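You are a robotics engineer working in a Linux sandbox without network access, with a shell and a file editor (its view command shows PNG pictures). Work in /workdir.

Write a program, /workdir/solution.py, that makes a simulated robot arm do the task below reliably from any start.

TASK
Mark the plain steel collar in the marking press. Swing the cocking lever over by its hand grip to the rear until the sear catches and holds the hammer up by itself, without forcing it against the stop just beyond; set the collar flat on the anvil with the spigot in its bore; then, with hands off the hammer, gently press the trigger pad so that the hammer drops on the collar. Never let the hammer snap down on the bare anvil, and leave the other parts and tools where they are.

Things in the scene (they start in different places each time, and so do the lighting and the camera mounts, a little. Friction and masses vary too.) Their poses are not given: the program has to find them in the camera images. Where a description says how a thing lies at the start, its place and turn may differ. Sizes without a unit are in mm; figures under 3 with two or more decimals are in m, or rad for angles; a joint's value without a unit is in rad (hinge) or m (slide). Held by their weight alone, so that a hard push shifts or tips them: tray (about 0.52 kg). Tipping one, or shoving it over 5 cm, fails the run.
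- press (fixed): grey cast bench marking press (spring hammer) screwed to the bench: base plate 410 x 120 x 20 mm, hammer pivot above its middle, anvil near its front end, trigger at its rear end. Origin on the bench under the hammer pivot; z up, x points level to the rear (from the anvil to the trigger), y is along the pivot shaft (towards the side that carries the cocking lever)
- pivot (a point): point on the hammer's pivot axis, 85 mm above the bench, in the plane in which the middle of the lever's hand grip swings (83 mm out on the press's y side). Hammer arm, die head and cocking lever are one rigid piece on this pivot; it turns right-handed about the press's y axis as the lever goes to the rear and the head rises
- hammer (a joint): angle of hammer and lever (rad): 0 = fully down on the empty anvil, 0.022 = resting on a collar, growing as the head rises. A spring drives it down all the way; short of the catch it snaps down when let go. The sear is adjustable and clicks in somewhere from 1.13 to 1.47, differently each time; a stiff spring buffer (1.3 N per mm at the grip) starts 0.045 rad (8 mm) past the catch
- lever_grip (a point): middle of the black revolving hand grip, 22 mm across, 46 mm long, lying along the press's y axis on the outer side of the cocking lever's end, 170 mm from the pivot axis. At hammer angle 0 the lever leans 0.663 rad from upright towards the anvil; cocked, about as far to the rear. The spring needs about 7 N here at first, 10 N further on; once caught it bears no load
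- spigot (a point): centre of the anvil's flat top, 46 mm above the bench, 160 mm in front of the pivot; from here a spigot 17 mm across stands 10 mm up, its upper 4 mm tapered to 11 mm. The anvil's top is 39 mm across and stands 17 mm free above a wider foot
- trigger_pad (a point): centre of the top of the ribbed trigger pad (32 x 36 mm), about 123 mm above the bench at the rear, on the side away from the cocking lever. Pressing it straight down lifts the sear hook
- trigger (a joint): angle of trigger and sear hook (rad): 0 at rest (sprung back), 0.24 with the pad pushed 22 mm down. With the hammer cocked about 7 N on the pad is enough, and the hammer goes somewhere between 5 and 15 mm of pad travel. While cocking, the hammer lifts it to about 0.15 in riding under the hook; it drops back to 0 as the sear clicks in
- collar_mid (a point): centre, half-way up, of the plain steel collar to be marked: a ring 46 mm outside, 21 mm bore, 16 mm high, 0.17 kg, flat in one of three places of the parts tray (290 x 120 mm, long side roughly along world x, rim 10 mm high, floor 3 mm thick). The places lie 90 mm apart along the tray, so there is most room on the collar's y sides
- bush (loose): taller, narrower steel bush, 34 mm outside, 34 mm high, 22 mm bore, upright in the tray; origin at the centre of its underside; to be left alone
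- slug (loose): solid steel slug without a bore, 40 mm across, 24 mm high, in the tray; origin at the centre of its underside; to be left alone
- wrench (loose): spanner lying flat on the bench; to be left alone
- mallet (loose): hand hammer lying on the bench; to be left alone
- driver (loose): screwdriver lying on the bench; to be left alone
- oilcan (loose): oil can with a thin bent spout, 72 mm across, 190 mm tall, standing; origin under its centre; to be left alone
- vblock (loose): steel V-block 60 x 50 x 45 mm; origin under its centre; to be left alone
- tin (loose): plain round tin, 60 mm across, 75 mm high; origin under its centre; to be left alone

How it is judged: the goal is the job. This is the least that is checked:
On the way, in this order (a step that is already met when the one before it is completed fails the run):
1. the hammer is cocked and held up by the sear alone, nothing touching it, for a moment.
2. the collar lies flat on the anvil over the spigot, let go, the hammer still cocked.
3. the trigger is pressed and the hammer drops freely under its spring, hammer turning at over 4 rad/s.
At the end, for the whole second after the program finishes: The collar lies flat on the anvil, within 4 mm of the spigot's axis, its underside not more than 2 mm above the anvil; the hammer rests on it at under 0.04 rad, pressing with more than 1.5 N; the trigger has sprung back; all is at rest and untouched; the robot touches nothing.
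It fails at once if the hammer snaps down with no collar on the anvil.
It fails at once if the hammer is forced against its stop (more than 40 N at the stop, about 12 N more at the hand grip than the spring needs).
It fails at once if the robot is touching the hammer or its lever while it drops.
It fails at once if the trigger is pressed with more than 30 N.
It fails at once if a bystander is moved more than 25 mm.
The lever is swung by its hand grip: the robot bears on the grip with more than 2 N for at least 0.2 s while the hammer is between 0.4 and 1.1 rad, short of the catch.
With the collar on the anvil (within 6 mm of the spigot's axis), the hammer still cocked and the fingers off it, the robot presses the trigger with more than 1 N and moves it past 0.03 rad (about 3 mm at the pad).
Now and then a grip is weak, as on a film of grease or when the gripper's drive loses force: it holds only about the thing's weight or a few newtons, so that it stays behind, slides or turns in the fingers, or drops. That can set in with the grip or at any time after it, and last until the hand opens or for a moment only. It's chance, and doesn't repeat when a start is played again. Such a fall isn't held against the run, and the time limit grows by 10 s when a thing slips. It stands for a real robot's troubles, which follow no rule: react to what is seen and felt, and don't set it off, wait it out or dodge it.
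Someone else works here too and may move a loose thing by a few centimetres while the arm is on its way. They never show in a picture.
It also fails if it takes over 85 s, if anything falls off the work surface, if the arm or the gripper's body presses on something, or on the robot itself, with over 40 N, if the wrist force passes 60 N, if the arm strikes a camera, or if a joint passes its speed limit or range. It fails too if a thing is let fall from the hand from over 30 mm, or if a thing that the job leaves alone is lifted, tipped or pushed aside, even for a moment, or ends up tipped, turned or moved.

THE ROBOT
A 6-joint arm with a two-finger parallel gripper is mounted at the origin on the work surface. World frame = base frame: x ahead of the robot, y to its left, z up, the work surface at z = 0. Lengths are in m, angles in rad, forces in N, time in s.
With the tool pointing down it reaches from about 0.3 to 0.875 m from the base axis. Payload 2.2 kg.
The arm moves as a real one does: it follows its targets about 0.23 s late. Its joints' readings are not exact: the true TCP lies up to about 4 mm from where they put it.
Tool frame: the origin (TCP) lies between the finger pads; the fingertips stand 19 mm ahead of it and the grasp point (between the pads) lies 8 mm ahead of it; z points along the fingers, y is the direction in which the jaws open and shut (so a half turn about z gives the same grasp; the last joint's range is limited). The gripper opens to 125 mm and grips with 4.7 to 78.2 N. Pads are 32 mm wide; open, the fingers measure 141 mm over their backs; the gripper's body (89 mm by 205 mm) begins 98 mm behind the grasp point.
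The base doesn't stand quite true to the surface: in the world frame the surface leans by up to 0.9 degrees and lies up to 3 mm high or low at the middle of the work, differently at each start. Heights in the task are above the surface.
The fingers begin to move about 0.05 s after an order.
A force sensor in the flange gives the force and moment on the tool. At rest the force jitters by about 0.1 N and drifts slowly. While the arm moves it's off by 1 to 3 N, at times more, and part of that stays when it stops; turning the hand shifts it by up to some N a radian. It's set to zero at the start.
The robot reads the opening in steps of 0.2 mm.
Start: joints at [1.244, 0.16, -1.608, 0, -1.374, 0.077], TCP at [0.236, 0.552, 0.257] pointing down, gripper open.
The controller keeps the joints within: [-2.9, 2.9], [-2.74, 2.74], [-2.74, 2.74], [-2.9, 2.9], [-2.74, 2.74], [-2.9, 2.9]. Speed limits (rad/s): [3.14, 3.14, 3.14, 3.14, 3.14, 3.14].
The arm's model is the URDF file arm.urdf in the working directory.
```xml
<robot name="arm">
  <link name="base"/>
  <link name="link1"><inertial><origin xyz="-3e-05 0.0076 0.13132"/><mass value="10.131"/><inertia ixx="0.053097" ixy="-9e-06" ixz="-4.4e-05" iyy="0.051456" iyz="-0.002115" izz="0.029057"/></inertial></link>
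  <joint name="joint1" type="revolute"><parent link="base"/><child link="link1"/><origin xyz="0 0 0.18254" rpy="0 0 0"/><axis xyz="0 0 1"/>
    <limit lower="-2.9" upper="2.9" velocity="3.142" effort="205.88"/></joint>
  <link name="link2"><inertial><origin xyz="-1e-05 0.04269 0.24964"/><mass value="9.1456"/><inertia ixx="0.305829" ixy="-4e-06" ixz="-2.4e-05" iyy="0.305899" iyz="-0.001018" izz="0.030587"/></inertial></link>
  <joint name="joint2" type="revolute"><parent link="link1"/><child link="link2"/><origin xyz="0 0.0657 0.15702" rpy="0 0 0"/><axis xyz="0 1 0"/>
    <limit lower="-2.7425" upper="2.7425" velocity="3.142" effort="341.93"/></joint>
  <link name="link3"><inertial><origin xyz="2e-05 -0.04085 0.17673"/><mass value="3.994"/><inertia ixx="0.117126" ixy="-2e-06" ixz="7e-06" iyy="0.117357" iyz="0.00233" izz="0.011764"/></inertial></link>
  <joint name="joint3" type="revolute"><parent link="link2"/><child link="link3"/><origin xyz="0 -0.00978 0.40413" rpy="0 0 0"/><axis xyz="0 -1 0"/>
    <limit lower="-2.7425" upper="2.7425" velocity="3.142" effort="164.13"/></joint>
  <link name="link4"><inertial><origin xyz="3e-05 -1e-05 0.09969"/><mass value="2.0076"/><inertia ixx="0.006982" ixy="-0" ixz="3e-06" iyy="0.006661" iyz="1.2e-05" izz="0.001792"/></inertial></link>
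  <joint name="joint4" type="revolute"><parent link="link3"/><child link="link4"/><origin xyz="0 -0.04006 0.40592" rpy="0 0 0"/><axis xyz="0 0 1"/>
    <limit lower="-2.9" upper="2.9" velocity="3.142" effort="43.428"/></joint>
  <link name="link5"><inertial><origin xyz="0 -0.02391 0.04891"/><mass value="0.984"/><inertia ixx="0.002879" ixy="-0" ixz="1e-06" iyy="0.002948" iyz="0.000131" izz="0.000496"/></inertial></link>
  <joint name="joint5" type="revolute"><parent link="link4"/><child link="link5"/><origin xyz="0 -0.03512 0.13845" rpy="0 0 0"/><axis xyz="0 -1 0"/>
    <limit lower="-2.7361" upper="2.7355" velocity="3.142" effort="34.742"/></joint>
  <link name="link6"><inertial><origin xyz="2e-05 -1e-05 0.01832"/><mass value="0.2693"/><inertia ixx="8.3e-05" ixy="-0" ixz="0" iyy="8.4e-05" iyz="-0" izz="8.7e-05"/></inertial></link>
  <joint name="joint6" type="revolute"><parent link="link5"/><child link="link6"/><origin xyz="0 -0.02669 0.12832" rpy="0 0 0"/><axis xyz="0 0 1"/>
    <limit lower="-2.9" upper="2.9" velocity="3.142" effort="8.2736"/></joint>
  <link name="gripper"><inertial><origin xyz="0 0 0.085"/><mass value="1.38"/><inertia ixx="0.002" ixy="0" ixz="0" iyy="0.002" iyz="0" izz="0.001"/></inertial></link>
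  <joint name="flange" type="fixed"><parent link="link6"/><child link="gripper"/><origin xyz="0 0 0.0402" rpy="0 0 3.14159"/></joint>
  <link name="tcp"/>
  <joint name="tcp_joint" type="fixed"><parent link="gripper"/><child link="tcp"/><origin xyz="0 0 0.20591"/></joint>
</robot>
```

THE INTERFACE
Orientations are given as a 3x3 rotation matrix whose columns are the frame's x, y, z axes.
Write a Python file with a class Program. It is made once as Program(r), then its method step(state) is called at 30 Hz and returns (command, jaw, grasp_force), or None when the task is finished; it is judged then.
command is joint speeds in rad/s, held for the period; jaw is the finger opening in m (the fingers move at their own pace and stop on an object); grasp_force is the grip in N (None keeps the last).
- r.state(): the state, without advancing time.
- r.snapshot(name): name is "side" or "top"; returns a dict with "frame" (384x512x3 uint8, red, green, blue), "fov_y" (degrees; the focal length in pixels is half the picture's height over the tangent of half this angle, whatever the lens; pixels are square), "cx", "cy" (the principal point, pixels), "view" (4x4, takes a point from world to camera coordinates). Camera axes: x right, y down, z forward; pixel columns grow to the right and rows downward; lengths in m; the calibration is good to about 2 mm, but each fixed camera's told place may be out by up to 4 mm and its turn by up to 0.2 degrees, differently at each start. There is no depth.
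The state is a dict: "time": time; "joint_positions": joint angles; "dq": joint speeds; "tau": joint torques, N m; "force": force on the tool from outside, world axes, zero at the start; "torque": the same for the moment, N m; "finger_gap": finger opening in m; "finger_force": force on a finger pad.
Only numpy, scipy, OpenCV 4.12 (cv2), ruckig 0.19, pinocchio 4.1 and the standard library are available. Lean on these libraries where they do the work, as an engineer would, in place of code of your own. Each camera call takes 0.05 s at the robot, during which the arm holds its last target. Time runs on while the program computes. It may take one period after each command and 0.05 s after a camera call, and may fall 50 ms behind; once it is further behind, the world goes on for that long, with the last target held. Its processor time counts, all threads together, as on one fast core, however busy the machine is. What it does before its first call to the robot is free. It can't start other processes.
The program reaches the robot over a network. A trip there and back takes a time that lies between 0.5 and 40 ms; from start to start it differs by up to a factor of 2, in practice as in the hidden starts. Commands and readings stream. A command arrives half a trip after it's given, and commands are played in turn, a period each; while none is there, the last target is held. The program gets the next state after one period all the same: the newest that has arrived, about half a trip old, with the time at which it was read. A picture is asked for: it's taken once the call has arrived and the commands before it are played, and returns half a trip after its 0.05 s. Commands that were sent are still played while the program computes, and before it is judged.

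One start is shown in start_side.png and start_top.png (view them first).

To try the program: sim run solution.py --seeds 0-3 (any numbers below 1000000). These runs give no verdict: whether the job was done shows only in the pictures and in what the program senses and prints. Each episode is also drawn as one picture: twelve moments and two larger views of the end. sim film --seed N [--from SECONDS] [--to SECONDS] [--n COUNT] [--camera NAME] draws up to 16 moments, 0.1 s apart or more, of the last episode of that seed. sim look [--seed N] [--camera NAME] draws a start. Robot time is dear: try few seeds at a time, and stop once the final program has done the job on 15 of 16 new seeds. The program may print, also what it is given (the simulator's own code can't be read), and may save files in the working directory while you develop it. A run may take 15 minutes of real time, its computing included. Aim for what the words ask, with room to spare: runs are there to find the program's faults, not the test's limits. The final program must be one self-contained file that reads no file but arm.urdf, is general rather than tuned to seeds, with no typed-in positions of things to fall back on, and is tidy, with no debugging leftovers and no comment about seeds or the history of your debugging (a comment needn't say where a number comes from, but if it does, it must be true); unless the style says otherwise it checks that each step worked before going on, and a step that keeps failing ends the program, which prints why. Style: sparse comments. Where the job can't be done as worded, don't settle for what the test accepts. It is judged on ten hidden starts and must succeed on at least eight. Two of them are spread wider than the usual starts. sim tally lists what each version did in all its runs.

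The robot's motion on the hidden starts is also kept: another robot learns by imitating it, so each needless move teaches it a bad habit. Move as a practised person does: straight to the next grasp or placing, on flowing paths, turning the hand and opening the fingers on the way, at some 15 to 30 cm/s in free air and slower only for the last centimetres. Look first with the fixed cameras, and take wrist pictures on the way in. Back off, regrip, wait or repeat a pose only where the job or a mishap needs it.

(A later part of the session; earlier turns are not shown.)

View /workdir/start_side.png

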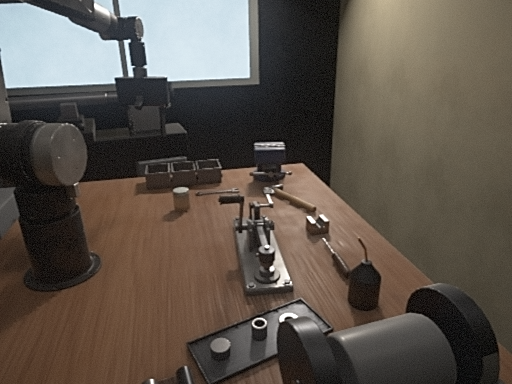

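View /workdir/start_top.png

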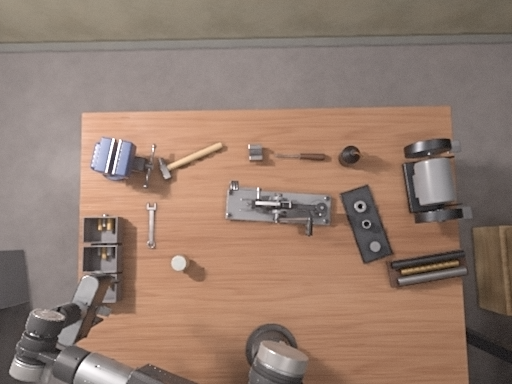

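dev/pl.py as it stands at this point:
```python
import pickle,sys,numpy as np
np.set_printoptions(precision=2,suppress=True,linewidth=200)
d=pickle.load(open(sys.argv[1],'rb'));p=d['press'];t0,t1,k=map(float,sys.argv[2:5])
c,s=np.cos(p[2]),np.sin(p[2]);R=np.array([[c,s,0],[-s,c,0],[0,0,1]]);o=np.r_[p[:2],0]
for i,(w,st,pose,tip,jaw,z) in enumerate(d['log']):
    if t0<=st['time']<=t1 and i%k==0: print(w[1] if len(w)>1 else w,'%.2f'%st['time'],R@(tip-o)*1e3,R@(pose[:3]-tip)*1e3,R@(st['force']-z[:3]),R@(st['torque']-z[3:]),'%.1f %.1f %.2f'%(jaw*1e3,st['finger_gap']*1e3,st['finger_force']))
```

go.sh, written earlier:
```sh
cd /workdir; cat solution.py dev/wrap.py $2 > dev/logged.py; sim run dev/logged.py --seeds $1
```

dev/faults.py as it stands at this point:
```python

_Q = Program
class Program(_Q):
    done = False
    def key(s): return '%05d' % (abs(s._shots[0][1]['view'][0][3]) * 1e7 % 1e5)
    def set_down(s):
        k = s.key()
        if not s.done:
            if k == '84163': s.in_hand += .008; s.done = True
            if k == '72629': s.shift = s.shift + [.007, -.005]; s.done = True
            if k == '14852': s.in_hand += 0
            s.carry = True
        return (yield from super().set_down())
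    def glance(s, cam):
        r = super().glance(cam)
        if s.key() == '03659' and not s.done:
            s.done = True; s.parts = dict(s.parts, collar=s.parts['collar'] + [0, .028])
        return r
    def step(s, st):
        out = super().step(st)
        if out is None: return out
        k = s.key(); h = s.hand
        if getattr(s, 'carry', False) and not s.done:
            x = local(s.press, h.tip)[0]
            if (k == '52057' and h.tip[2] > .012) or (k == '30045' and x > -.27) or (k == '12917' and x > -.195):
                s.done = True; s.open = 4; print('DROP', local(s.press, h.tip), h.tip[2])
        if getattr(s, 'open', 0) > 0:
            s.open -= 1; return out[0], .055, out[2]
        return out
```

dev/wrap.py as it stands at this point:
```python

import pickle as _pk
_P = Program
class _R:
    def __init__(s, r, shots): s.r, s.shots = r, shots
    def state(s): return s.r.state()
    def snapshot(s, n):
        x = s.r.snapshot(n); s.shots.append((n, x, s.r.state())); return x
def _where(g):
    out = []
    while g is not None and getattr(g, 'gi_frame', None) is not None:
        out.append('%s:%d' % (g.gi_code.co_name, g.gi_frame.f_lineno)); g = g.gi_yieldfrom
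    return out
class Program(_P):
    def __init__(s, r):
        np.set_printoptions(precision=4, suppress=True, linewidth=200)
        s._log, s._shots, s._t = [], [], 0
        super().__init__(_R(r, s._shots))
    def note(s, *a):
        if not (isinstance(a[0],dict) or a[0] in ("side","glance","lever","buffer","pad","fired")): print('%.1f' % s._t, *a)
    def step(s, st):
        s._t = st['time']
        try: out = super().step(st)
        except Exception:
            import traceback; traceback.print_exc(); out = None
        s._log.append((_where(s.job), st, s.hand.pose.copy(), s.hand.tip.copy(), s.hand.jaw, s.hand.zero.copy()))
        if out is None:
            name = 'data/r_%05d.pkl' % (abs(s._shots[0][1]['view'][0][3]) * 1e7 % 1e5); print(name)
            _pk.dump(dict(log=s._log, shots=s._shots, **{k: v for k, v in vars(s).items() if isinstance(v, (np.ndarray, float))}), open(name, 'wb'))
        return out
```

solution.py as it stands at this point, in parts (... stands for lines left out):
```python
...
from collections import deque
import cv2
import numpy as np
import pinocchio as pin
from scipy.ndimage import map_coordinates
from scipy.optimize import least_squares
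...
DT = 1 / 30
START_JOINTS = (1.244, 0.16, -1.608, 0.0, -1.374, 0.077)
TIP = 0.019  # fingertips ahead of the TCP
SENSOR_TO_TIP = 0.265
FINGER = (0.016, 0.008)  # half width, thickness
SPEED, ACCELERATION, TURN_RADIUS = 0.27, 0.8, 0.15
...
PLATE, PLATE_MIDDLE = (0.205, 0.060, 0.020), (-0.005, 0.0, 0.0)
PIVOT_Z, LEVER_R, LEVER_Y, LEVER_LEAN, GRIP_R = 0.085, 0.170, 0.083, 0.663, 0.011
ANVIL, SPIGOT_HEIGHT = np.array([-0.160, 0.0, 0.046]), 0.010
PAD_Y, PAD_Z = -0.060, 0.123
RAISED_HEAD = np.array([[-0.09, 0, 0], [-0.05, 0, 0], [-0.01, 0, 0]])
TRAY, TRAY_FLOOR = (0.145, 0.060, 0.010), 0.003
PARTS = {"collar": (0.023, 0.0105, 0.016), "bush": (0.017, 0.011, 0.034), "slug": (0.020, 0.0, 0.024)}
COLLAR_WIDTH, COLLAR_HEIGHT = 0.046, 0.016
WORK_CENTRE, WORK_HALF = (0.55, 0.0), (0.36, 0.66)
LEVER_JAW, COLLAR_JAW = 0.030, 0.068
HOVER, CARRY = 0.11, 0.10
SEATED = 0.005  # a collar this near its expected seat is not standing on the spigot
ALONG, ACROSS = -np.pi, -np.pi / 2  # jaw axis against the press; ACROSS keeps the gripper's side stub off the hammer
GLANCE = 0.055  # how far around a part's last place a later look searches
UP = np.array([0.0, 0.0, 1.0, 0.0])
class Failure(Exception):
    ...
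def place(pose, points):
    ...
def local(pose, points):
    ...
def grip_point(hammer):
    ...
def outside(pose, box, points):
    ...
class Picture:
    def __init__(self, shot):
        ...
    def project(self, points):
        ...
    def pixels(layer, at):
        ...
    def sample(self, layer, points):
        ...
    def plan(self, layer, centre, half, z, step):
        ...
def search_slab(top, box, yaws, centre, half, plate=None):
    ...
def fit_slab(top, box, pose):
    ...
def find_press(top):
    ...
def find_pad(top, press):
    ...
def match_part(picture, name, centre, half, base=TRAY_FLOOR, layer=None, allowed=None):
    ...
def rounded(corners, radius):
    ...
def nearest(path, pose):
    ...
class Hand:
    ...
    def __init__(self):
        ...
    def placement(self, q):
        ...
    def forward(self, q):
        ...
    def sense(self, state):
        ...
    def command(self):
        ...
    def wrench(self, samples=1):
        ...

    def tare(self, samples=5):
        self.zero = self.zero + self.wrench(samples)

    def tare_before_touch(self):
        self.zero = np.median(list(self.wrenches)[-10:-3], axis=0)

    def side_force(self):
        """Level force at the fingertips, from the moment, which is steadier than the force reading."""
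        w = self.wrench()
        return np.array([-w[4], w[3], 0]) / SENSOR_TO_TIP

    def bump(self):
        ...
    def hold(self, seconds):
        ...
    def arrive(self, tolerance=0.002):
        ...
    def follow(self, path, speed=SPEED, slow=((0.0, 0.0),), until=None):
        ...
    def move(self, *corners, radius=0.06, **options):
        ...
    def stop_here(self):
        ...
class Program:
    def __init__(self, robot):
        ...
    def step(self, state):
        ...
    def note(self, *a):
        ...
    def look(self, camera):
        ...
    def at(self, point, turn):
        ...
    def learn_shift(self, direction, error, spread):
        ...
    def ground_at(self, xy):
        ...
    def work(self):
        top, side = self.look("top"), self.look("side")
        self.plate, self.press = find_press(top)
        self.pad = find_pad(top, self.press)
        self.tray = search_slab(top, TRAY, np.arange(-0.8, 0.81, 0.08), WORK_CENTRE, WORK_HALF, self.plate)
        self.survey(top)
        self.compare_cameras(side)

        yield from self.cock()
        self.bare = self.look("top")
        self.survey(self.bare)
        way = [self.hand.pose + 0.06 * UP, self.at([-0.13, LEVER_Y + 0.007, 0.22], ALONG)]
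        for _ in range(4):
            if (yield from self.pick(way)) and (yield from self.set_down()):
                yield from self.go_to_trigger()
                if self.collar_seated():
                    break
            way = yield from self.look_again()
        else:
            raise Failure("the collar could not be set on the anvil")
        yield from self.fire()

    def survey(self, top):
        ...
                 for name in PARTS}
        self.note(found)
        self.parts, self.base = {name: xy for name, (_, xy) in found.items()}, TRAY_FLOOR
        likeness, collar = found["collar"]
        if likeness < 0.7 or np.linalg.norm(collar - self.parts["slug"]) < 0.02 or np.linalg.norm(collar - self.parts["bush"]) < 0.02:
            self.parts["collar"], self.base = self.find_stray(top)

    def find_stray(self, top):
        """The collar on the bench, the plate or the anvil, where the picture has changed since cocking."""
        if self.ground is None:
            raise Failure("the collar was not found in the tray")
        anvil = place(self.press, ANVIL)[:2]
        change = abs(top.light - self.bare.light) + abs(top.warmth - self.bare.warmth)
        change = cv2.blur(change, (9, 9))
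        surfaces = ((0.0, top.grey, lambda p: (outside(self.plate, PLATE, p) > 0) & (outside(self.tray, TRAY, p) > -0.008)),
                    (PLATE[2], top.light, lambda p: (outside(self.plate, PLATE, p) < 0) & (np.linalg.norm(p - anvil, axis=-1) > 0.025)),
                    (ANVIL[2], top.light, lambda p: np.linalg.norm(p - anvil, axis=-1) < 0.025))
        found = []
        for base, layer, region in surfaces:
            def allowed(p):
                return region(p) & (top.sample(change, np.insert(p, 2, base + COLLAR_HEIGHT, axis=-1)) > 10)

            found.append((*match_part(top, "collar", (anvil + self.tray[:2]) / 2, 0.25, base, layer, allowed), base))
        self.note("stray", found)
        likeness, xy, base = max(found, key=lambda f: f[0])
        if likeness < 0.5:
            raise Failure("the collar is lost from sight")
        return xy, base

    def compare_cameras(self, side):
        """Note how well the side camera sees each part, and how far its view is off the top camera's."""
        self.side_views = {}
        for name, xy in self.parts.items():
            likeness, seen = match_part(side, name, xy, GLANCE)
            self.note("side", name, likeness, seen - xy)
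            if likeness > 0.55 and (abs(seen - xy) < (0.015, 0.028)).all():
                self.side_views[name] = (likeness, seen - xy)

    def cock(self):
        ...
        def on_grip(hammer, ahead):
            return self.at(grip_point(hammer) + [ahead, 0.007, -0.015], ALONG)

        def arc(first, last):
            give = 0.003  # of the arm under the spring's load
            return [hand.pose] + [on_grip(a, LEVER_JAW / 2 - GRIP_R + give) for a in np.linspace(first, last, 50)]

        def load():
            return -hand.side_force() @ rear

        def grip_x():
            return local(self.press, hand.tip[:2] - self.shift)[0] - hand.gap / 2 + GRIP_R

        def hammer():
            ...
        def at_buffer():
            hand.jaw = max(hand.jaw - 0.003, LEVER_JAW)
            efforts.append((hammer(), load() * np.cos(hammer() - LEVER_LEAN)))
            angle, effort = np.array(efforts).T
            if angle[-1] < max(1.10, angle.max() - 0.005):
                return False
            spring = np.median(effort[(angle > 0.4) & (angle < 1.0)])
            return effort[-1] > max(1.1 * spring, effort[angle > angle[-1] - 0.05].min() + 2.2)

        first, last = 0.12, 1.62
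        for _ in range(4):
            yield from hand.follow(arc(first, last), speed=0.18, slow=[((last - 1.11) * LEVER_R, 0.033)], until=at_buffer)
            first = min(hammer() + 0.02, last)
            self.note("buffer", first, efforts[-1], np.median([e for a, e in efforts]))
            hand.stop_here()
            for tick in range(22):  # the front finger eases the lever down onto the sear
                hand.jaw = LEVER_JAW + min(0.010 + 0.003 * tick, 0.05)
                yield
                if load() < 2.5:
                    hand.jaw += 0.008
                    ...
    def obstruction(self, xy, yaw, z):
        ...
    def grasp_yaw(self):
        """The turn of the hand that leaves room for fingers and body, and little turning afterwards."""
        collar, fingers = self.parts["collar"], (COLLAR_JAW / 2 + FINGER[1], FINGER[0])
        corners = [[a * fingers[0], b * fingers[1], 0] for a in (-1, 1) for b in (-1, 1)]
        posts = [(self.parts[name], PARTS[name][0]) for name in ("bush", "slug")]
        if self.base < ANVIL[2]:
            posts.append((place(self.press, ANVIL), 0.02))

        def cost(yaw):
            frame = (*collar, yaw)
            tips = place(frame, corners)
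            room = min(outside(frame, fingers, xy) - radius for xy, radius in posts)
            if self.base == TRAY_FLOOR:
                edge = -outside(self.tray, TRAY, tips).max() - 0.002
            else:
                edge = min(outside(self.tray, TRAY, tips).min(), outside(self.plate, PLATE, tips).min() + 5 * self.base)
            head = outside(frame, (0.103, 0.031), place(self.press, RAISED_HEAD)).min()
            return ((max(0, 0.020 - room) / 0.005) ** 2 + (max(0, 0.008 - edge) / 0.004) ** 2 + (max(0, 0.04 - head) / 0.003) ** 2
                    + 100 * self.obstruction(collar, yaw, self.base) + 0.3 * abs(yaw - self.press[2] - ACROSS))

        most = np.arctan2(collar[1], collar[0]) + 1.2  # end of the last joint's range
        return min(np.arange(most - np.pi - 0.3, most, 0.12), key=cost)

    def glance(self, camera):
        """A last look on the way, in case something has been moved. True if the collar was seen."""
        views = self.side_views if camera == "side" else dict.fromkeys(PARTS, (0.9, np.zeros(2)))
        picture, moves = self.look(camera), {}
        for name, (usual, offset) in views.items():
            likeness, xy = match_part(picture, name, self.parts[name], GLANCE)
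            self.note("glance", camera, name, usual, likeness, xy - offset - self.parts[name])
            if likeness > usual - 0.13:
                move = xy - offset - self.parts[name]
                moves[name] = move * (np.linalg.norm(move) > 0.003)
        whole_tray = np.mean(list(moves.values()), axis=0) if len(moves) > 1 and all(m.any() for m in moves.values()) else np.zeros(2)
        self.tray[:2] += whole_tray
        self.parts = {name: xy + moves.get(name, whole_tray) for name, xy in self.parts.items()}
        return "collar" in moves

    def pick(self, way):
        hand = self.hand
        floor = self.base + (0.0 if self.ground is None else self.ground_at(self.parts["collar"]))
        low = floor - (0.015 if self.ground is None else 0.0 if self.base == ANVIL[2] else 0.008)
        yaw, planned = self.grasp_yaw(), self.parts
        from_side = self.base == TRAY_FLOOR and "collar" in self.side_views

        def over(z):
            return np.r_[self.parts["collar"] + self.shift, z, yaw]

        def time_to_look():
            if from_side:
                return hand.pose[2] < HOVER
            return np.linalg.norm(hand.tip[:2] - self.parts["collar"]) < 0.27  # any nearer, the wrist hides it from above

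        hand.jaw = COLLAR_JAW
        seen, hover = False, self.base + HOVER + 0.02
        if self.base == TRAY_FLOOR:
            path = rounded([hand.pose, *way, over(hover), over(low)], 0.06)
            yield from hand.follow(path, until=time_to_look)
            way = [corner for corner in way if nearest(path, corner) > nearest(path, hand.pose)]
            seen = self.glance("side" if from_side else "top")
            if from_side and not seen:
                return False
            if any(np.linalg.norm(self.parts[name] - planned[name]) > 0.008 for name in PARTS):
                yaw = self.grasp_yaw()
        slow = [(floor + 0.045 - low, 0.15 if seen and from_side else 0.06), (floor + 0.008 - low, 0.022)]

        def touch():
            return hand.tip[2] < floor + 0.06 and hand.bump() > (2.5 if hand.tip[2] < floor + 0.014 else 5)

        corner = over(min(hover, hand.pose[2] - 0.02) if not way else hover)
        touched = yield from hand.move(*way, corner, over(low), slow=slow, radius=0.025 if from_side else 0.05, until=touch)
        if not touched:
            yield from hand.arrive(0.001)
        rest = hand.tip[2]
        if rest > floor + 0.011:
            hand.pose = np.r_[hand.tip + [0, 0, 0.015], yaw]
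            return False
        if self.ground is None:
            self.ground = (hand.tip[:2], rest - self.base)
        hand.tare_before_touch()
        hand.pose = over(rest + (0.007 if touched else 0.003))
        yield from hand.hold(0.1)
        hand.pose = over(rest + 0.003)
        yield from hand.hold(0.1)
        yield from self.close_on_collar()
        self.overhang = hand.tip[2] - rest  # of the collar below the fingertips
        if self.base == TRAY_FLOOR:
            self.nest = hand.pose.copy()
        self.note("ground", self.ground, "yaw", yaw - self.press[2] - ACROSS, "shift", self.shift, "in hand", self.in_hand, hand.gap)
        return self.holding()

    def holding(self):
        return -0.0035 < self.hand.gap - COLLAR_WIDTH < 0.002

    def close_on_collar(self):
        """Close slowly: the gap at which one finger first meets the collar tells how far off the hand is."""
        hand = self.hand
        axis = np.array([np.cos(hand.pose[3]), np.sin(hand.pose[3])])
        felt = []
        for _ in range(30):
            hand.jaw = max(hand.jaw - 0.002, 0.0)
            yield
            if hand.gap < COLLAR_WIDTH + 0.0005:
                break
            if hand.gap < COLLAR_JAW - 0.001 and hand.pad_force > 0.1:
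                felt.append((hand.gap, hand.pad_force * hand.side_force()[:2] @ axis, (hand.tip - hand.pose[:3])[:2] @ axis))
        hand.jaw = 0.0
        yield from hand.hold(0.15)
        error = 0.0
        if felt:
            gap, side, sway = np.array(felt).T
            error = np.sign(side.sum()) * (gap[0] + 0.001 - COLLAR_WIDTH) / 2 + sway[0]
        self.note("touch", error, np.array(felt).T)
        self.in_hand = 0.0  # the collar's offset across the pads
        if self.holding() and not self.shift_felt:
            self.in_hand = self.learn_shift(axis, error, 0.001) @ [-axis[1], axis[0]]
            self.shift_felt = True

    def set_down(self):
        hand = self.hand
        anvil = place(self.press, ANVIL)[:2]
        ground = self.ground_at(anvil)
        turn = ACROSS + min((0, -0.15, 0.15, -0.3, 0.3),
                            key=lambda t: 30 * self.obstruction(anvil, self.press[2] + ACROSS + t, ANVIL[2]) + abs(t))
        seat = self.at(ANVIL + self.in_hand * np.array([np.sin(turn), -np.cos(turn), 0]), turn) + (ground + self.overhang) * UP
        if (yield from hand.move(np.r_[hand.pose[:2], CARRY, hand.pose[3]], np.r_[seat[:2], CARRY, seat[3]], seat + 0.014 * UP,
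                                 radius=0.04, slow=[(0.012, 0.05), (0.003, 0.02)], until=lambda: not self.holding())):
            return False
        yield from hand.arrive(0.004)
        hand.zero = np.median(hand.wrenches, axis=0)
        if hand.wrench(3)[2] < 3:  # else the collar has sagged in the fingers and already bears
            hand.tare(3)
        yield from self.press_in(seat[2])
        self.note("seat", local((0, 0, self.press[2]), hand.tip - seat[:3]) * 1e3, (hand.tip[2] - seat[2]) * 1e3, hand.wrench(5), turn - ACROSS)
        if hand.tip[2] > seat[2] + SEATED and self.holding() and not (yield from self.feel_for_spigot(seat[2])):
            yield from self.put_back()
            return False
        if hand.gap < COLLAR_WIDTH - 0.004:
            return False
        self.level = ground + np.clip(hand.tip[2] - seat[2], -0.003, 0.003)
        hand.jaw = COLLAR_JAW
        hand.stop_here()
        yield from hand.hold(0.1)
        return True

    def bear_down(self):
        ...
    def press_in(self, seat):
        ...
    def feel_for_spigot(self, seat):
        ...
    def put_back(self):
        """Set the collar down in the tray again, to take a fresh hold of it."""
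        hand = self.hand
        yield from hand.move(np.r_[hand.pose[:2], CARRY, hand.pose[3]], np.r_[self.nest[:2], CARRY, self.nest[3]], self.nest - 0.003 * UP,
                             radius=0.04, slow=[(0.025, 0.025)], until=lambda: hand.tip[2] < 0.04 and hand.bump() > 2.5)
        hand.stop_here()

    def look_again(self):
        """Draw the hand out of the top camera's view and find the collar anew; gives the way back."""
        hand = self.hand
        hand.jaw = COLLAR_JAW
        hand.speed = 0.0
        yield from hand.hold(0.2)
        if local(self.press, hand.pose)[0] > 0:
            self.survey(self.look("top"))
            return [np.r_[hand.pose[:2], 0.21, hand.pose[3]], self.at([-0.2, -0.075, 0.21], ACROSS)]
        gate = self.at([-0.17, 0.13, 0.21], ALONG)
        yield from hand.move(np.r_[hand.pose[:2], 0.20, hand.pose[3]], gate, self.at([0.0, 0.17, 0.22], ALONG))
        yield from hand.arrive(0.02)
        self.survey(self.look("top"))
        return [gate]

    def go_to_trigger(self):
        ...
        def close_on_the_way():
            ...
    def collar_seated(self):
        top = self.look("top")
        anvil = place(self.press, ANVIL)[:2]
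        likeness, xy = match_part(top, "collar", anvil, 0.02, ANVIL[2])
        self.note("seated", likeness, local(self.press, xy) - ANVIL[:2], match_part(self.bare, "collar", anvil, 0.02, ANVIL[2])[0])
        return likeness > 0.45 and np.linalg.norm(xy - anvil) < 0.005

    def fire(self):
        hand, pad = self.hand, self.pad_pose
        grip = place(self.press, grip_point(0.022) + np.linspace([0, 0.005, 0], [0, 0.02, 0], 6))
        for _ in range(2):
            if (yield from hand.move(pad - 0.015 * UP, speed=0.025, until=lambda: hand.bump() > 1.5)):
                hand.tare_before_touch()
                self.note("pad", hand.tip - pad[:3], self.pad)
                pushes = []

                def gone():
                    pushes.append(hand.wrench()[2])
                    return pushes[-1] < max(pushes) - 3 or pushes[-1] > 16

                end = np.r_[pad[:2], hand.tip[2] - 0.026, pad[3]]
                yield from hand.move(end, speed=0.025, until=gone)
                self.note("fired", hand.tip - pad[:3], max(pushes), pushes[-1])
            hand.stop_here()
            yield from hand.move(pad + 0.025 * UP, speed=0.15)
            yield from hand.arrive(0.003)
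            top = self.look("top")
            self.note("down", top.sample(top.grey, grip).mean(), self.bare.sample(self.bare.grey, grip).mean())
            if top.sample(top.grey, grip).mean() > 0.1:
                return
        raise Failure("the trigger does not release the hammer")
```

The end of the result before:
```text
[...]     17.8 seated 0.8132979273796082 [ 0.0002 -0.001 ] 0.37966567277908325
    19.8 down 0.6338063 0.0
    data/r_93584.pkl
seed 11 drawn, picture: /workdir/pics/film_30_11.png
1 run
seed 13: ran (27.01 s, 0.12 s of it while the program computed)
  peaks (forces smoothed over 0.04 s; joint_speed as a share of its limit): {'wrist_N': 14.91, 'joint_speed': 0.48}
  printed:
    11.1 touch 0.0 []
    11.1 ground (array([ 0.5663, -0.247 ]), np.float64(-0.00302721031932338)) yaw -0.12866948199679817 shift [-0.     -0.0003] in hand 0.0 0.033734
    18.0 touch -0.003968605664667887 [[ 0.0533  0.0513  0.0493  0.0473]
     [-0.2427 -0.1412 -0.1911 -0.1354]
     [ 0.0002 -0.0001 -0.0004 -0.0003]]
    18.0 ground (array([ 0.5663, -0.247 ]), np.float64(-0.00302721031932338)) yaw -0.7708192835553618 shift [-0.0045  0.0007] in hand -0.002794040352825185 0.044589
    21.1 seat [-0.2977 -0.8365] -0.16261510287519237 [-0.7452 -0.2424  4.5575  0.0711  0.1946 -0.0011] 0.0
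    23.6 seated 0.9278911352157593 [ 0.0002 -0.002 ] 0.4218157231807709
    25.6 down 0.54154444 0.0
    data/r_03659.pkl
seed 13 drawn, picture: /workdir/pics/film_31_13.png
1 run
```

```bash
cd /workdir; python3 dev/pl.py data/r_84163.pkl 20.6 21.5 1; python3 - <<'E'
import pickle,cv2,numpy as np
rows=[]
for f in ('30045','12917'):
    d=pickle.load(open(f'data/r_{f}.pkl','rb'))
    T=[s['frame'] for n,s,st in d['shots'] if n=='top']
    rows.append(np.hstack([cv2.resize(t[130:330,240:440],None,fx=3,fy=3,interpolation=cv2.INTER_CUBIC) for t in (T[1],T[2],T[-1])]))
cv2.imwrite('dev/t.png',np.vstack(rows)[...,::-1])
E
cp data/r_30045.pkl data/drop6.pkl; cp data/r_12917.pkl data/drop8.pkl; sim film --seed 6 --from 14 --to 17 --n 12 --camera side
```

View /workdir/dev/t.png

```text
fire:735 20.60 [156.69 -60.41 123.91] [ 0.21  0.41 -6.72] [-0.52  0.08  0.82] [-0.01  0.01 -0.  ] 0.0 0.5 0.00
fire:735 20.63 [156.71 -60.39 123.03] [ 0.19  0.39 -6.68] [-0.85 -0.14  1.03] [-0.01  0.   -0.01] 0.0 0.5 0.00
fire:735 20.67 [156.72 -60.38 122.17] [ 0.18  0.38 -6.65] [-0.54 -0.12  1.01] [-0.01  0.01 -0.01] 0.0 0.5 0.00
fire:735 20.70 [156.73 -60.36 121.3 ] [ 0.17  0.36 -6.62] [-0.56 -0.65  1.48] [-0.01  0.01 -0.  ] 0.0 0.5 0.00
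fire:735 20.73 [156.74 -60.35 120.44] [ 0.17  0.35 -6.59] [-0.61 -0.2   1.38] [-0.01  0.   -0.  ] 0.0 0.5 0.00
fire:735 20.77 [156.74 -60.34 119.59] [ 0.16  0.34 -6.57] [-0.62 -0.17  1.15] [-0.01  0.01 -0.  ] 0.0 0.5 0.00
fire:735 20.80 [156.73 -60.36 118.88] [ 0.17  0.36 -6.7 ] [-0.27  0.21  7.54] [ 0.16 -0.12 -0.01] 0.0 0.5 4.34
fire:735 20.83 [156.74 -60.39 118.98] [ 0.16  0.39 -7.61] [-1.14  1.75  7.05] [0.54 0.09 0.  ] 0.0 0.5 2.61
fire:735 20.87 [156.75 -60.39 118.85] [ 0.15  0.39 -8.  ] [-1.19  2.34  8.96] [ 0.65  0.12 -0.01] 0.0 0.5 3.83
fire:735 20.90 [156.78 -60.41 118.42] [ 0.12  0.41 -7.96] [-1.55  2.99  9.92] [ 0.85  0.14 -0.02] 0.0 0.5 4.35
fire:735 20.93 [156.84 -60.4  117.72] [ 0.06  0.4  -7.6 ] [-0.78  2.62  9.8 ] [ 0.78  0.08 -0.03] 0.0 0.5 4.41
fire:735 20.97 [156.92 -60.4  116.94] [-0.01  0.4  -7.15] [-0.34  2.58  9.92] [ 0.82  0.09 -0.04] 0.0 0.5 4.39
fire:735 21.00 [156.98 -60.39 116.09] [-0.08  0.39 -6.58] [0.21 2.41 9.75] [ 0.76  0.05 -0.03] 0.0 0.5 4.36
fire:738 21.03 [157.04 -60.38 115.28] [-0.    0.01  0.89] [0.12 2.4  9.37] [ 0.74  0.02 -0.04] 0.0 0.5 4.28
fire:738 21.07 [157.08 -60.38 114.54] [-0.06  0.03  3.4 ] [0.03 2.49 9.4 ] [ 0.71 -0.01 -0.04] 0.0 0.5 4.19
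fire:738 21.10 [157.12 -60.37 113.89] [-0.1   0.06  6.72] [0.02 2.25 9.05] [ 0.69 -0.02 -0.04] 0.0 0.5 4.10
fire:738 21.13 [157.14 -60.35 113.37] [-0.14  0.08 10.79] [0.5  1.9  8.34] [ 0.57 -0.06 -0.04] 0.0 0.5 4.01
fire:738 21.17 [157.15 -60.34 113.2 ] [-0.17  0.13 15.41] [0.45 1.48 8.12] [ 0.5  -0.1  -0.04] 0.0 0.5 3.92
fire:738 21.20 [157.16 -60.35 113.36] [-0.2   0.2  19.57] [0.34 1.37 5.94] [ 0.5  -0.06 -0.04] 0.0 0.5 2.47
fire:738 21.23 [157.15 -60.28 113.46] [-0.21  0.17 23.07] [0.57 0.14 3.66] [ 0.11 -0.18 -0.01] 0.0 0.5 1.72
fire:738 21.27 [157.08 -60.1  113.78] [-0.15  0.03 25.69] [ 0.94 -2.47 -0.56] [-0.22 -0.14  0.  ] 0.0 0.5 0.04
fire:738 21.30 [156.49 -58.89 114.76] [ 0.43 -1.15 26.97] [-0.44 -0.5  -0.75] [ 0.02  0.02 -0.01] 0.0 0.5 0.00
fire:738 21.33 [155.98 -57.88 116.79] [ 0.93 -2.14 26.46] [-0.78  0.32 -1.28] [0.09 0.07 0.  ] 0.0 0.5 0.00
fire:738 21.37 [155.96 -57.9  119.99] [ 0.94 -2.11 23.91] [-1.22  0.2  -0.88] [0.05 0.04 0.  ] 0.0 0.5 0.00
fire:738 21.40 [156.31 -58.59 124.03] [ 0.6  -1.41 20.36] [-1.16  0.8   0.19] [ 0.01  0.04 -0.  ] 0.0 0.5 0.00
fire:738 21.43 [156.79 -59.54 128.37] [ 0.12 -0.46 16.34] [-0.27 -0.66  1.  ] [-0.01 -0.01  0.  ] 0.0 0.5 0.00
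fire:738 21.47 [157.1  -60.48 132.49] [-0.2   0.48 12.36] [-0.51 -0.39  1.36] [-0.03 -0.01  0.  ] 0.0 0.5 0.00
fire:739 21.50 [157.23 -61.17 135.99] [-0.32  1.17  8.86] [-0.13  0.04  1.11] [-0.04  0.   -0.  ] 0.0 0.5 0.00
picture: /workdir/pics/part_0_6.png
```

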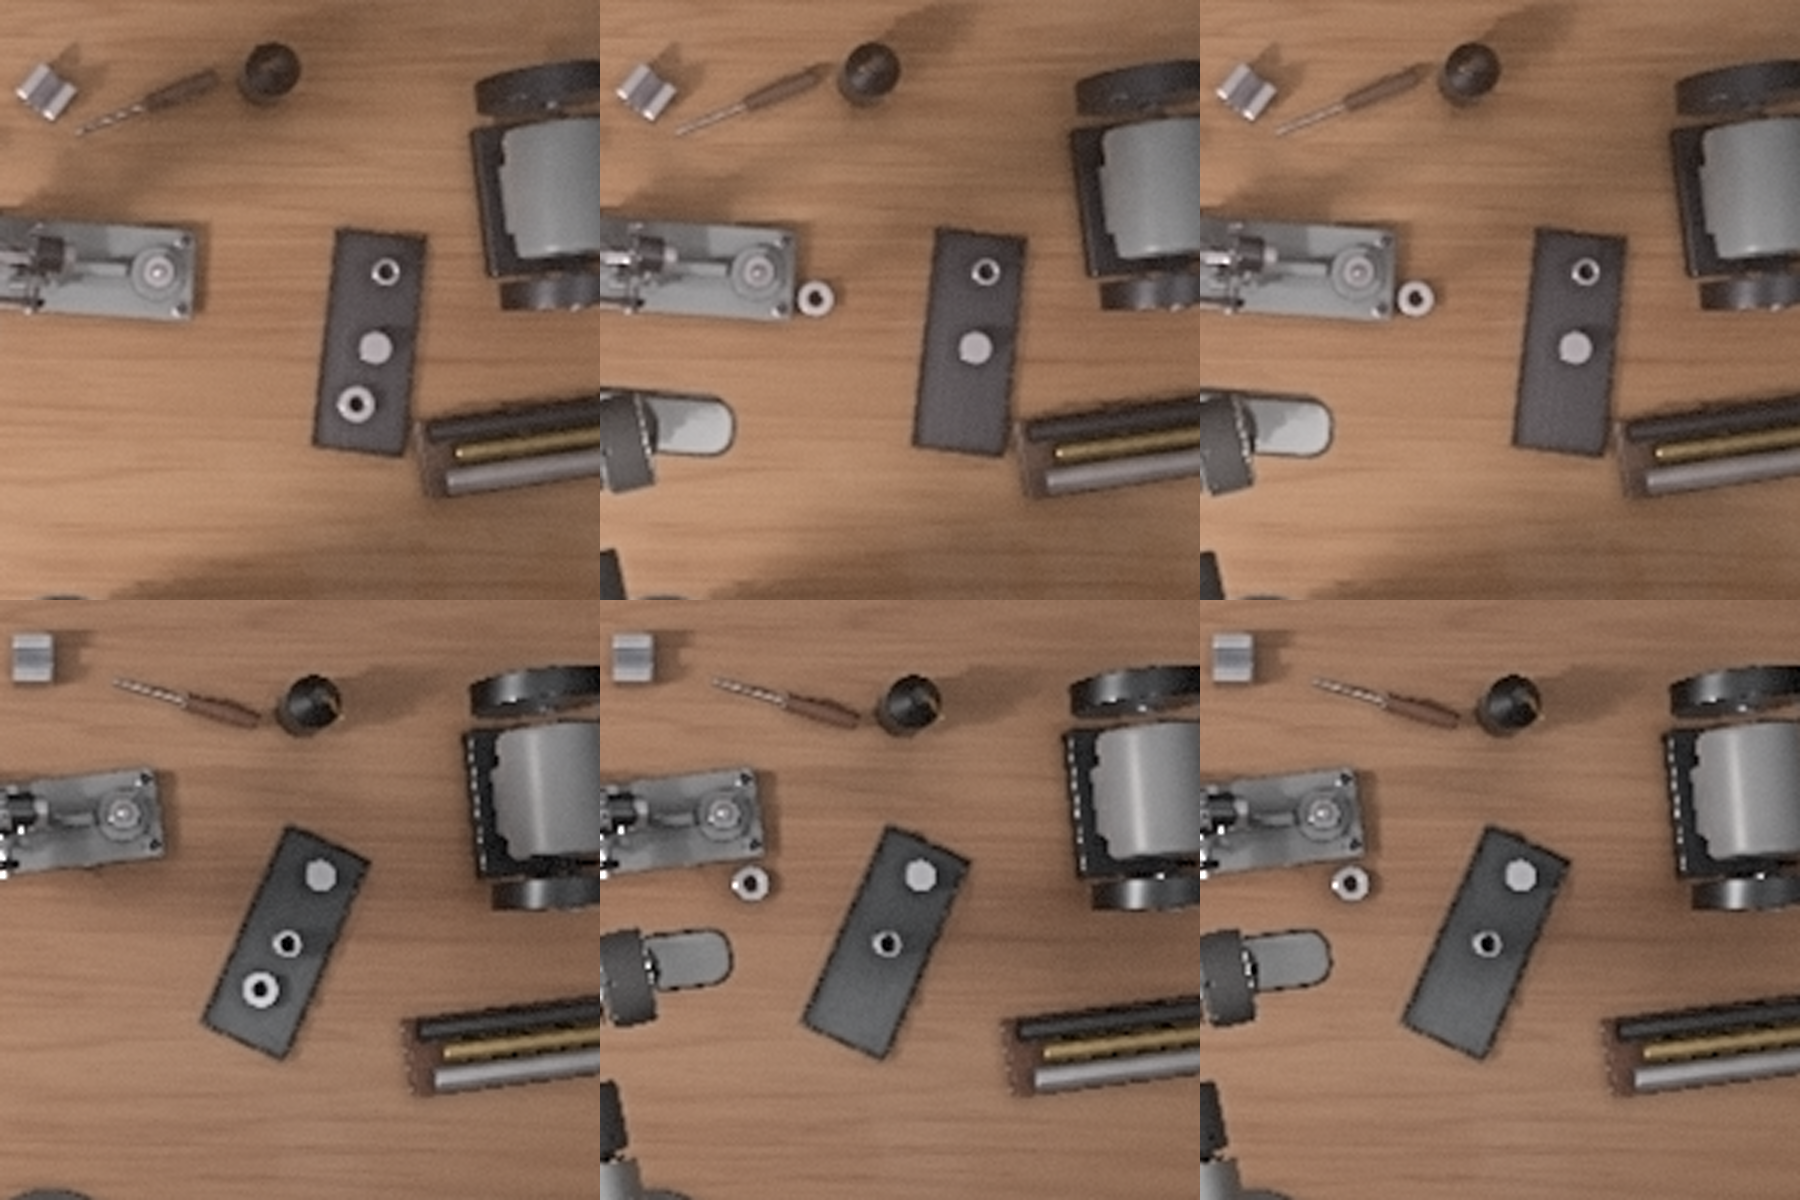

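```bash
cd /workdir; python3 - <<'E'
s=open('solution.py').read()
def rep(a,b):
    global s
    assert s.count(a)==1,(s.count(a),a)
    s=s.replace(a,b)
def between(a,b,new):
    global s
    i=s.index(a); j=s.index(b,i) if b else len(s)
    s=s[:i]+new+s[j:]
between("    def find_stray","    def compare_cameras",'''    def find_stray(self, top):
        """Place and underside height of a collar that lies on the bench, the press's plate or the anvil."""
        anvil = place(self.press, ANVIL)[:2]
        surfaces = {0.0: lambda p: (outside(self.plate, PLATE, p) > 0) & (outside(self.tray, TRAY, p) > -0.008),
                    PLATE[2]: lambda p: (outside(self.plate, PLATE, p) < 0) & (np.linalg.norm(p - anvil, axis=-1) > 0.025),
                    ANVIL[2]: lambda p: np.linalg.norm(p - anvil, axis=-1) < 0.025}
        middle, steel = (anvil + self.tray[:2]) / 2, top.light - top.warmth
        found = [(*match_part(top, "collar", middle, 0.28, base, steel, region), base) for base, region in surfaces.items()]
        self.note("stray", found)
        likeness, xy, base = max(found, key=lambda f: f[0])
        if likeness < 0.55:
            raise Failure("the collar is lost from sight")
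        return xy, base

''')
rep('''        self.bare = self.look("top")
        self.survey(self.bare)
''','''        self.survey(self.look("top"))
''')
rep(', match_part(self.bare, "collar", anvil, 0.02, ANVIL[2])[0])',')')
between("    def glance","        whole_tray =",'''    def glance(self, camera):
        """A last look on the way, in case something has been moved. True if the collar was seen."""
        views = self.side_views if camera == "side" else dict.fromkeys(PARTS, (0.9, np.zeros(2)))
        picture, moves = self.look(camera), {}
        for name, (usual, offset) in views.items():
            likeness, xy = match_part(picture, name, self.parts[name], GLANCE)
            move = xy - offset - self.parts[name]
            self.note("glance", camera, name, usual, likeness, move)
            mistaken = "collar" in moves and np.linalg.norm(xy - offset - self.parts["collar"] - moves["collar"]) < 0.035
            if np.linalg.norm(move) < 0.003 and likeness > usual - 0.25:
                moves[name] = np.zeros(2)
            elif likeness > max(usual - 0.15, 0.55) and not mistaken:
                moves[name] = move
                self.note("MOVED", name, move)
''')
rep('''            if from_side and not seen:
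                return False''','''            if from_side and not seen:
                del self.side_views["collar"]
                return False''')
rep('''        seen, hover = False, self.base + HOVER + 0.02
''','''        hover = HOVER + 0.023 if self.base == TRAY_FLOOR else 0.19  # near the press, the body must clear the hammer
''')
rep("0.15 if seen and from_side else 0.06","0.15 if from_side else 0.06")
rep('''        if self.base == TRAY_FLOOR:
            self.nest''','''        if self.base != ANVIL[2]:
            self.nest''')
rep('''        return self.holding()

    def holding(self):
        return -0.0035 < self.hand.gap - COLLAR_WIDTH < 0.002
''','''        return self.holding() and hand.gap < COLLAR_WIDTH + 0.002

    def holding(self):
        return self.hand.gap > COLLAR_WIDTH - 0.0035
''')
rep("if self.holding() and not self.shift_felt","if abs(hand.gap - COLLAR_WIDTH) < 0.003 and not self.shift_felt")
rep('''until=lambda: not self.holding())):
            return False
''','''until=lambda: not self.holding())):
            yield from hand.hold(0.25)
            if hand.gap > 0.015:  # still pinched by an edge
                yield from self.put_back()
            return False
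''')
rep('''        if hand.gap < COLLAR_WIDTH - 0.004:
''','''        if not self.holding():
''')
rep('"""Set the collar down in the tray again,','"""Set the collar down where it was picked up,')
rep("until=lambda: hand.tip[2] < 0.04 and hand.bump() > 2.5)","until=lambda: hand.tip[2] < self.nest[2] + 0.025 and hand.bump() > 3)")
rep("corners = [[a * fingers[0], b * fingers[1], 0] for a in (-1, 1) for b in (-1, 1)]","corners = [[a * fingers[0], b * fingers[1], 0] for a in (-1, -0.6, 0.6, 1) for b in (-1, 0, 1)]")
rep('''                if load() < 2.5:
''','''                if load(2) < 2.5:
''')
rep('''        def load():
            return -hand.side_force() @ rear''','''        def load(samples=1):
            return -hand.side_force(samples) @ rear''')
rep('''def side_force(self):''','''def side_force(self, samples=1):''')
rep('''        w = self.wrench()
''','''        w = self.wrench(samples)
''')
between("    def fire",None,'''    def fire(self):
        """Press the pad until it gives way, then see that the lever is back at the front."""
        hand, pad = self.hand, self.pad_pose
        grip = place(self.press, grip_point(0.022) + np.linspace([0, 0.005, 0], [0, 0.02, 0], 6))
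        pushes = []

        def gone():
            push = hand.wrench()[2]
            if not pushes and hand.tip[2] > pad[2] + 0.011:
                hand.tare(3)
            elif pushes or push > 4:
                pushes.append((hand.tip[2], push))
                travel = pushes[0][0] - hand.tip[2]
                return push > 18 or travel > 0.018 or (travel > 0.003 and push < max(p for _, p in pushes[:-1]) - 2.5)
            return False

        for _ in range(2):
            pushes.clear()
            yield from hand.move(pad - 0.036 * UP, speed=0.025, until=gone)
            self.note("fire", np.array(pushes)[[0, -1]] - [pad[2], 0], max(p for _, p in pushes))
            hand.stop_here()
            yield from hand.move(pad + 0.025 * UP, speed=0.15)
            yield from hand.arrive(0.003)
            top = self.look("top")
            self.note("down", top.sample(top.grey, grip).mean())
            if top.sample(top.grey, grip).mean() > 0.1:
                return
        raise Failure("the trigger does not release the hammer")
''')
open('solution.py','w').write(s)
f=open('dev/faults.py').read()
f=f.replace("    def step(s, st):\n",'''    def collar_seated(s):
        r = super().collar_seated()
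        if s.key() == '35492' and not s.done: s.done = True; return False
        return r
    def feel_for_spigot(s, z):
        if s.key() == '84163': return False
        return (yield from super().feel_for_spigot(z))
    def step(s, st):
        if s.key() if s._shots else None:
            if s.key() == '44460' and 1 > getattr(s, 'n', 0) and hasattr(s.hand, 'tip') and st['time'] > 5 and local(s.press, s.hand.tip)[0] > .095:
                s.n = 1; st = dict(st, torque=st['torque'] + [-1.5, 0, 0]); print('SPIKE', st['time'])
''').replace("(k == '30045' and x > -.27)","(k == '30045' and x > -.27) or (k == '52694' and x > -.167)")
open('dev/faults.py','w').write(f)
E
sed -i 's/"lever","buffer","pad","fired"/"lever","touch"/' dev/wrap.py
for s in 1 5-6 8-10; do sh dev/go.sh $s dev/faults.py; done
```

```text
seed 1: ran (33.59 s, 0.14 s of it while the program computed)
  peaks (forces smoothed over 0.04 s; joint_speed as a share of its limit): {'wrist_N': 15.95, 'joint_speed': 0.49}
  printed:
    6.0 buffer 1.306076887237028 (np.float64(1.286076887237028), np.float64(11.454975012212508)) 9.902098703953811
    11.2 ground (array([ 0.6203, -0.256 ]), np.float64(-0.0027742145121331637)) yaw 0.03173182429210941 shift [ 0.0016 -0.0069] in hand 0.0 0.04509
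    14.3 seat [-0.6199 -0.8008] 7.986733384978038 [-2.0946 -0.2014  8.2212  0.0383  0.4295  0.0162] 0.0
    24.4 ground (array([ 0.6203, -0.256 ]), np.float64(-0.0027742145121331637)) yaw -0.08762997207031598 shift [ 0.0016 -0.0069] in hand 0.0 0.044756
    27.8 seat [-0.3406 -0.4466] -1.6892390077791406 [-0.198   0.0075  3.4354  0.0026  0.1444 -0.0021] 0.0
    30.3 seated 0.7848460078239441 [-0.0007 -0.0029]
    31.6 fire [[-0.0008  6.7186]
     [-0.0092  6.8148]] 9.6569535617354
    32.2 down 0.86043787
    data/r_84163.pkl
seed 1 drawn, picture: /workdir/pics/film_32_1.png
1 run
seed 5: ran (29.5 s, 0.38 s of it while the program computed)
  peaks (forces smoothed over 0.04 s; joint_speed as a share of its limit): {'wrist_N': 15.17, 'joint_speed': 0.51}
  printed:
    5.8 buffer 1.2251350857321737 (np.float64(1.2051350857321736), np.float64(11.369797311297232)) 9.823672840827689
    10.9 ground (array([ 0.5487, -0.1917]), np.float64(-0.006144632633312276)) yaw 0.17464716128994162 shift [-0.0002 -0.0014] in hand 0.0 0.044923
    13.8 seat [-0.1313 -0.6089] 0.6551206426722924 [-1.1872  0.7133  5.3784  0.1427  0.3414 -0.0053] 0.0
    16.3 seated 0.7105430364608765 [-0.0017 -0.0032]
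    16.6 stray [(0.4432765245437622, array([ 0.6442, -0.0877]), 0.0), (0.4706927537918091, array([0.5542, 0.0073]), 0.02), (0.6881844997406006, array([ 0.5152, -0.0367]), np.float64(0.046))]
    21.5 ground (array([ 0.5487, -0.1917]), np.float64(-0.006144632633312276)) yaw -0.043317541102385615 shift [-0.0002 -0.0014] in hand 0.0 0.04509
    23.8 seat [-0.1885 -0.605 ] 0.6918804856156577 [-1.4906 -0.1065  5.2234  0.0849  0.3529  0.0106] 0.0
    26.3 seated 0.656985878944397 [ 0.0003 -0.003 ]
    27.5 fire [[ 0.0033  5.3107]
     [-0.0066  5.4642]] 9.388348167499805
    28.1 down 0.9021395
    data/r_35492.pkl
seed 6: ran (30.42 s, 0.43 s of it while the program computed)
  peaks (forces smoothed over 0.04 s; joint_speed as a share of its limit): {'wrist_N': 20.93, 'joint_speed': 0.53}
  printed:
    8.0 buffer 1.5271607742892124 (np.float64(1.5071607742892124), np.float64(11.953139968225058)) 9.723560661151428
    13.0 ground (array([ 0.3491, -0.3787]), np.float64(0.0019163399188269785)) yaw -0.252224706648819 shift [-0.0013  0.0044] in hand -0.0003521793331477049 0.04509
    DROP [-0.2673  0.0628] 0.10142362323368424
    17.5 stray [(0.9573502540588379, array([ 0.4833, -0.1992]), 0.0), (0.465684711933136, array([ 0.5583, -0.0752]), 0.02), (0.36551570892333984, array([ 0.5193, -0.1152]), np.float64(0.046))]
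    22.1 ground (array([ 0.3491, -0.3787]), np.float64(0.0019163399188269785)) yaw -0.17297491877527627 shift [-0.0013  0.0044] in hand 0.0 0.04509
    24.7 seat [-0.3386 -0.7492] -0.3695905653012116 [-0.3193  0.4975  6.3608  0.1727  0.1239  0.0047] 0.1499999999999999
    27.3 seated 0.8278422355651855 [0.001  0.0001]
    28.4 fire [[-0.001   5.8447]
     [-0.0065  2.3643]] 7.876598051420834
    29.1 down 0.35478663
    data/r_30045.pkl
seed 5 drawn, picture: /workdir/pics/film_34_5.png
seed 6 drawn, picture: /workdir/pics/film_34_6.png
2 run
seed 8: ran (30.6 s, 0.38 s of it while the program computed)
  peaks (forces smoothed over 0.04 s; joint_speed as a share of its limit): {'wrist_N': 19.83, 'joint_speed': 0.54}
  printed:
    7.7 buffer 1.4793766902693684 (np.float64(1.4593766902693683), np.float64(11.226749673857238)) 9.767422230914342
    12.8 ground (array([ 0.3622, -0.2637]), np.float64(-0.000760765962514798)) yaw 0.22623648135266428 shift [-0.0018  0.0025] in hand 0.0002852174073693035 0.044923
    DROP [-0.1929  0.0568] 0.10120959235067138
    17.4 stray [(0.9509773254394531, array([ 0.4979, -0.1152]), 0.0), (0.47239041328430176, array([0.6069, 0.0178]), 0.02), (0.39382433891296387, array([ 0.5709, -0.0752]), np.float64(0.046))]
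    21.4 ground (array([ 0.3622, -0.2637]), np.float64(-0.000760765962514798)) yaw -1.6488610809829831 shift [-0.0018  0.0025] in hand 0.0 0.04509
    24.8 seat [-0.5077 -0.7463] -3.767382819379418 [ 0.1065 -0.1297  3.4561 -0.0111  0.0391 -0.001 ] -0.30000000000000004
    27.4 seated 0.8349417448043823 [-0.0001 -0.001 ]
    28.6 fire [[-0.0002  4.4216]
     [-0.0065  1.1274]] 7.412588919491864
    29.2 down 0.6277893
    data/r_12917.pkl
seed 9: ran (24.6 s, 0.28 s of it while the program computed)
  peaks (forces smoothed over 0.04 s; joint_speed as a share of its limit): {'wrist_N': 17.51, 'joint_speed': 0.45}
  printed:
    SPIKE 6.5083
    6.5 buffer 1.2373401889387199 (np.float64(1.2173401889387199), np.float64(14.862542448150291)) 10.218343515549918
    9.7 buffer 1.4347284629382786 (np.float64(1.4147284629382786), np.float64(11.64334700517124)) 9.928113854273224
    15.2 ground (array([ 0.5553, -0.3965]), np.float64(-0.0006543958452936019)) yaw -0.0003000833372444056 shift [-0.0055  0.0017] in hand -1.3888320366756897e-06 0.044254999999999996
    18.7 seat [ 0.2525 -0.1571] -2.809021054739423 [-1.5074  1.9889  3.5548  0.4293  0.4034 -0.0155] 0.0
    21.3 seated 0.6307623982429504 [-0.0004 -0.003 ]
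    22.6 fire [[-0.0027  5.7984]
     [-0.0095  4.261 ]] 8.368939173343865
    23.2 down 0.5320259
    data/r_44460.pkl
seed 10: ran (29.99 s, 0.42 s of it while the program computed)
  peaks (forces smoothed over 0.04 s; joint_speed as a share of its limit): {'wrist_N': 16.62, 'joint_speed': 0.53}
  printed:
    6.8 buffer 1.370359760337914 (np.float64(1.350359760337914), np.float64(11.07830420904156)) 9.809497110799082
    12.1 ground (array([ 0.6723, -0.2324]), np.float64(-0.003443937321591318)) yaw 0.005117288150605637 shift [-0.0014  0.0005] in hand 6.430751695915304e-06 0.04509
    DROP [-0.1666 -0.0152] 0.09374427109404611
    16.8 stray [(0.9296091794967651, array([ 0.6043, -0.1141]), 0.0), (0.4908290207386017, array([0.4973, 0.0449]), 0.02), (0.3760518729686737, array([ 0.5103, -0.0821]), np.float64(0.046))]
    21.3 ground (array([ 0.6723, -0.2324]), np.float64(-0.003443937321591318)) yaw -1.2893740555446174 shift [-0.0014  0.0005] in hand 0.0 0.044421999999999996
    24.2 seat [-0.2337 -0.6936] 1.6757725024537233 [-0.4108  0.1383  3.4915  0.0528  0.1155  0.003 ] 0.0
    26.8 seated 0.8684592843055725 [ 0.0002 -0.001 ]
    28.0 fire [[-0.0004  5.6995]
     [-0.0079  3.8804]] 7.377056480378584
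    28.6 down 0.5522709
    data/r_52694.pkl
seed 8 drawn, picture: /workdir/pics/film_37_8.png
seed 9 drawn, picture: /workdir/pics/film_37_9.png
seed 10 drawn, picture: /workdir/pics/film_37_10.png
3 run
```

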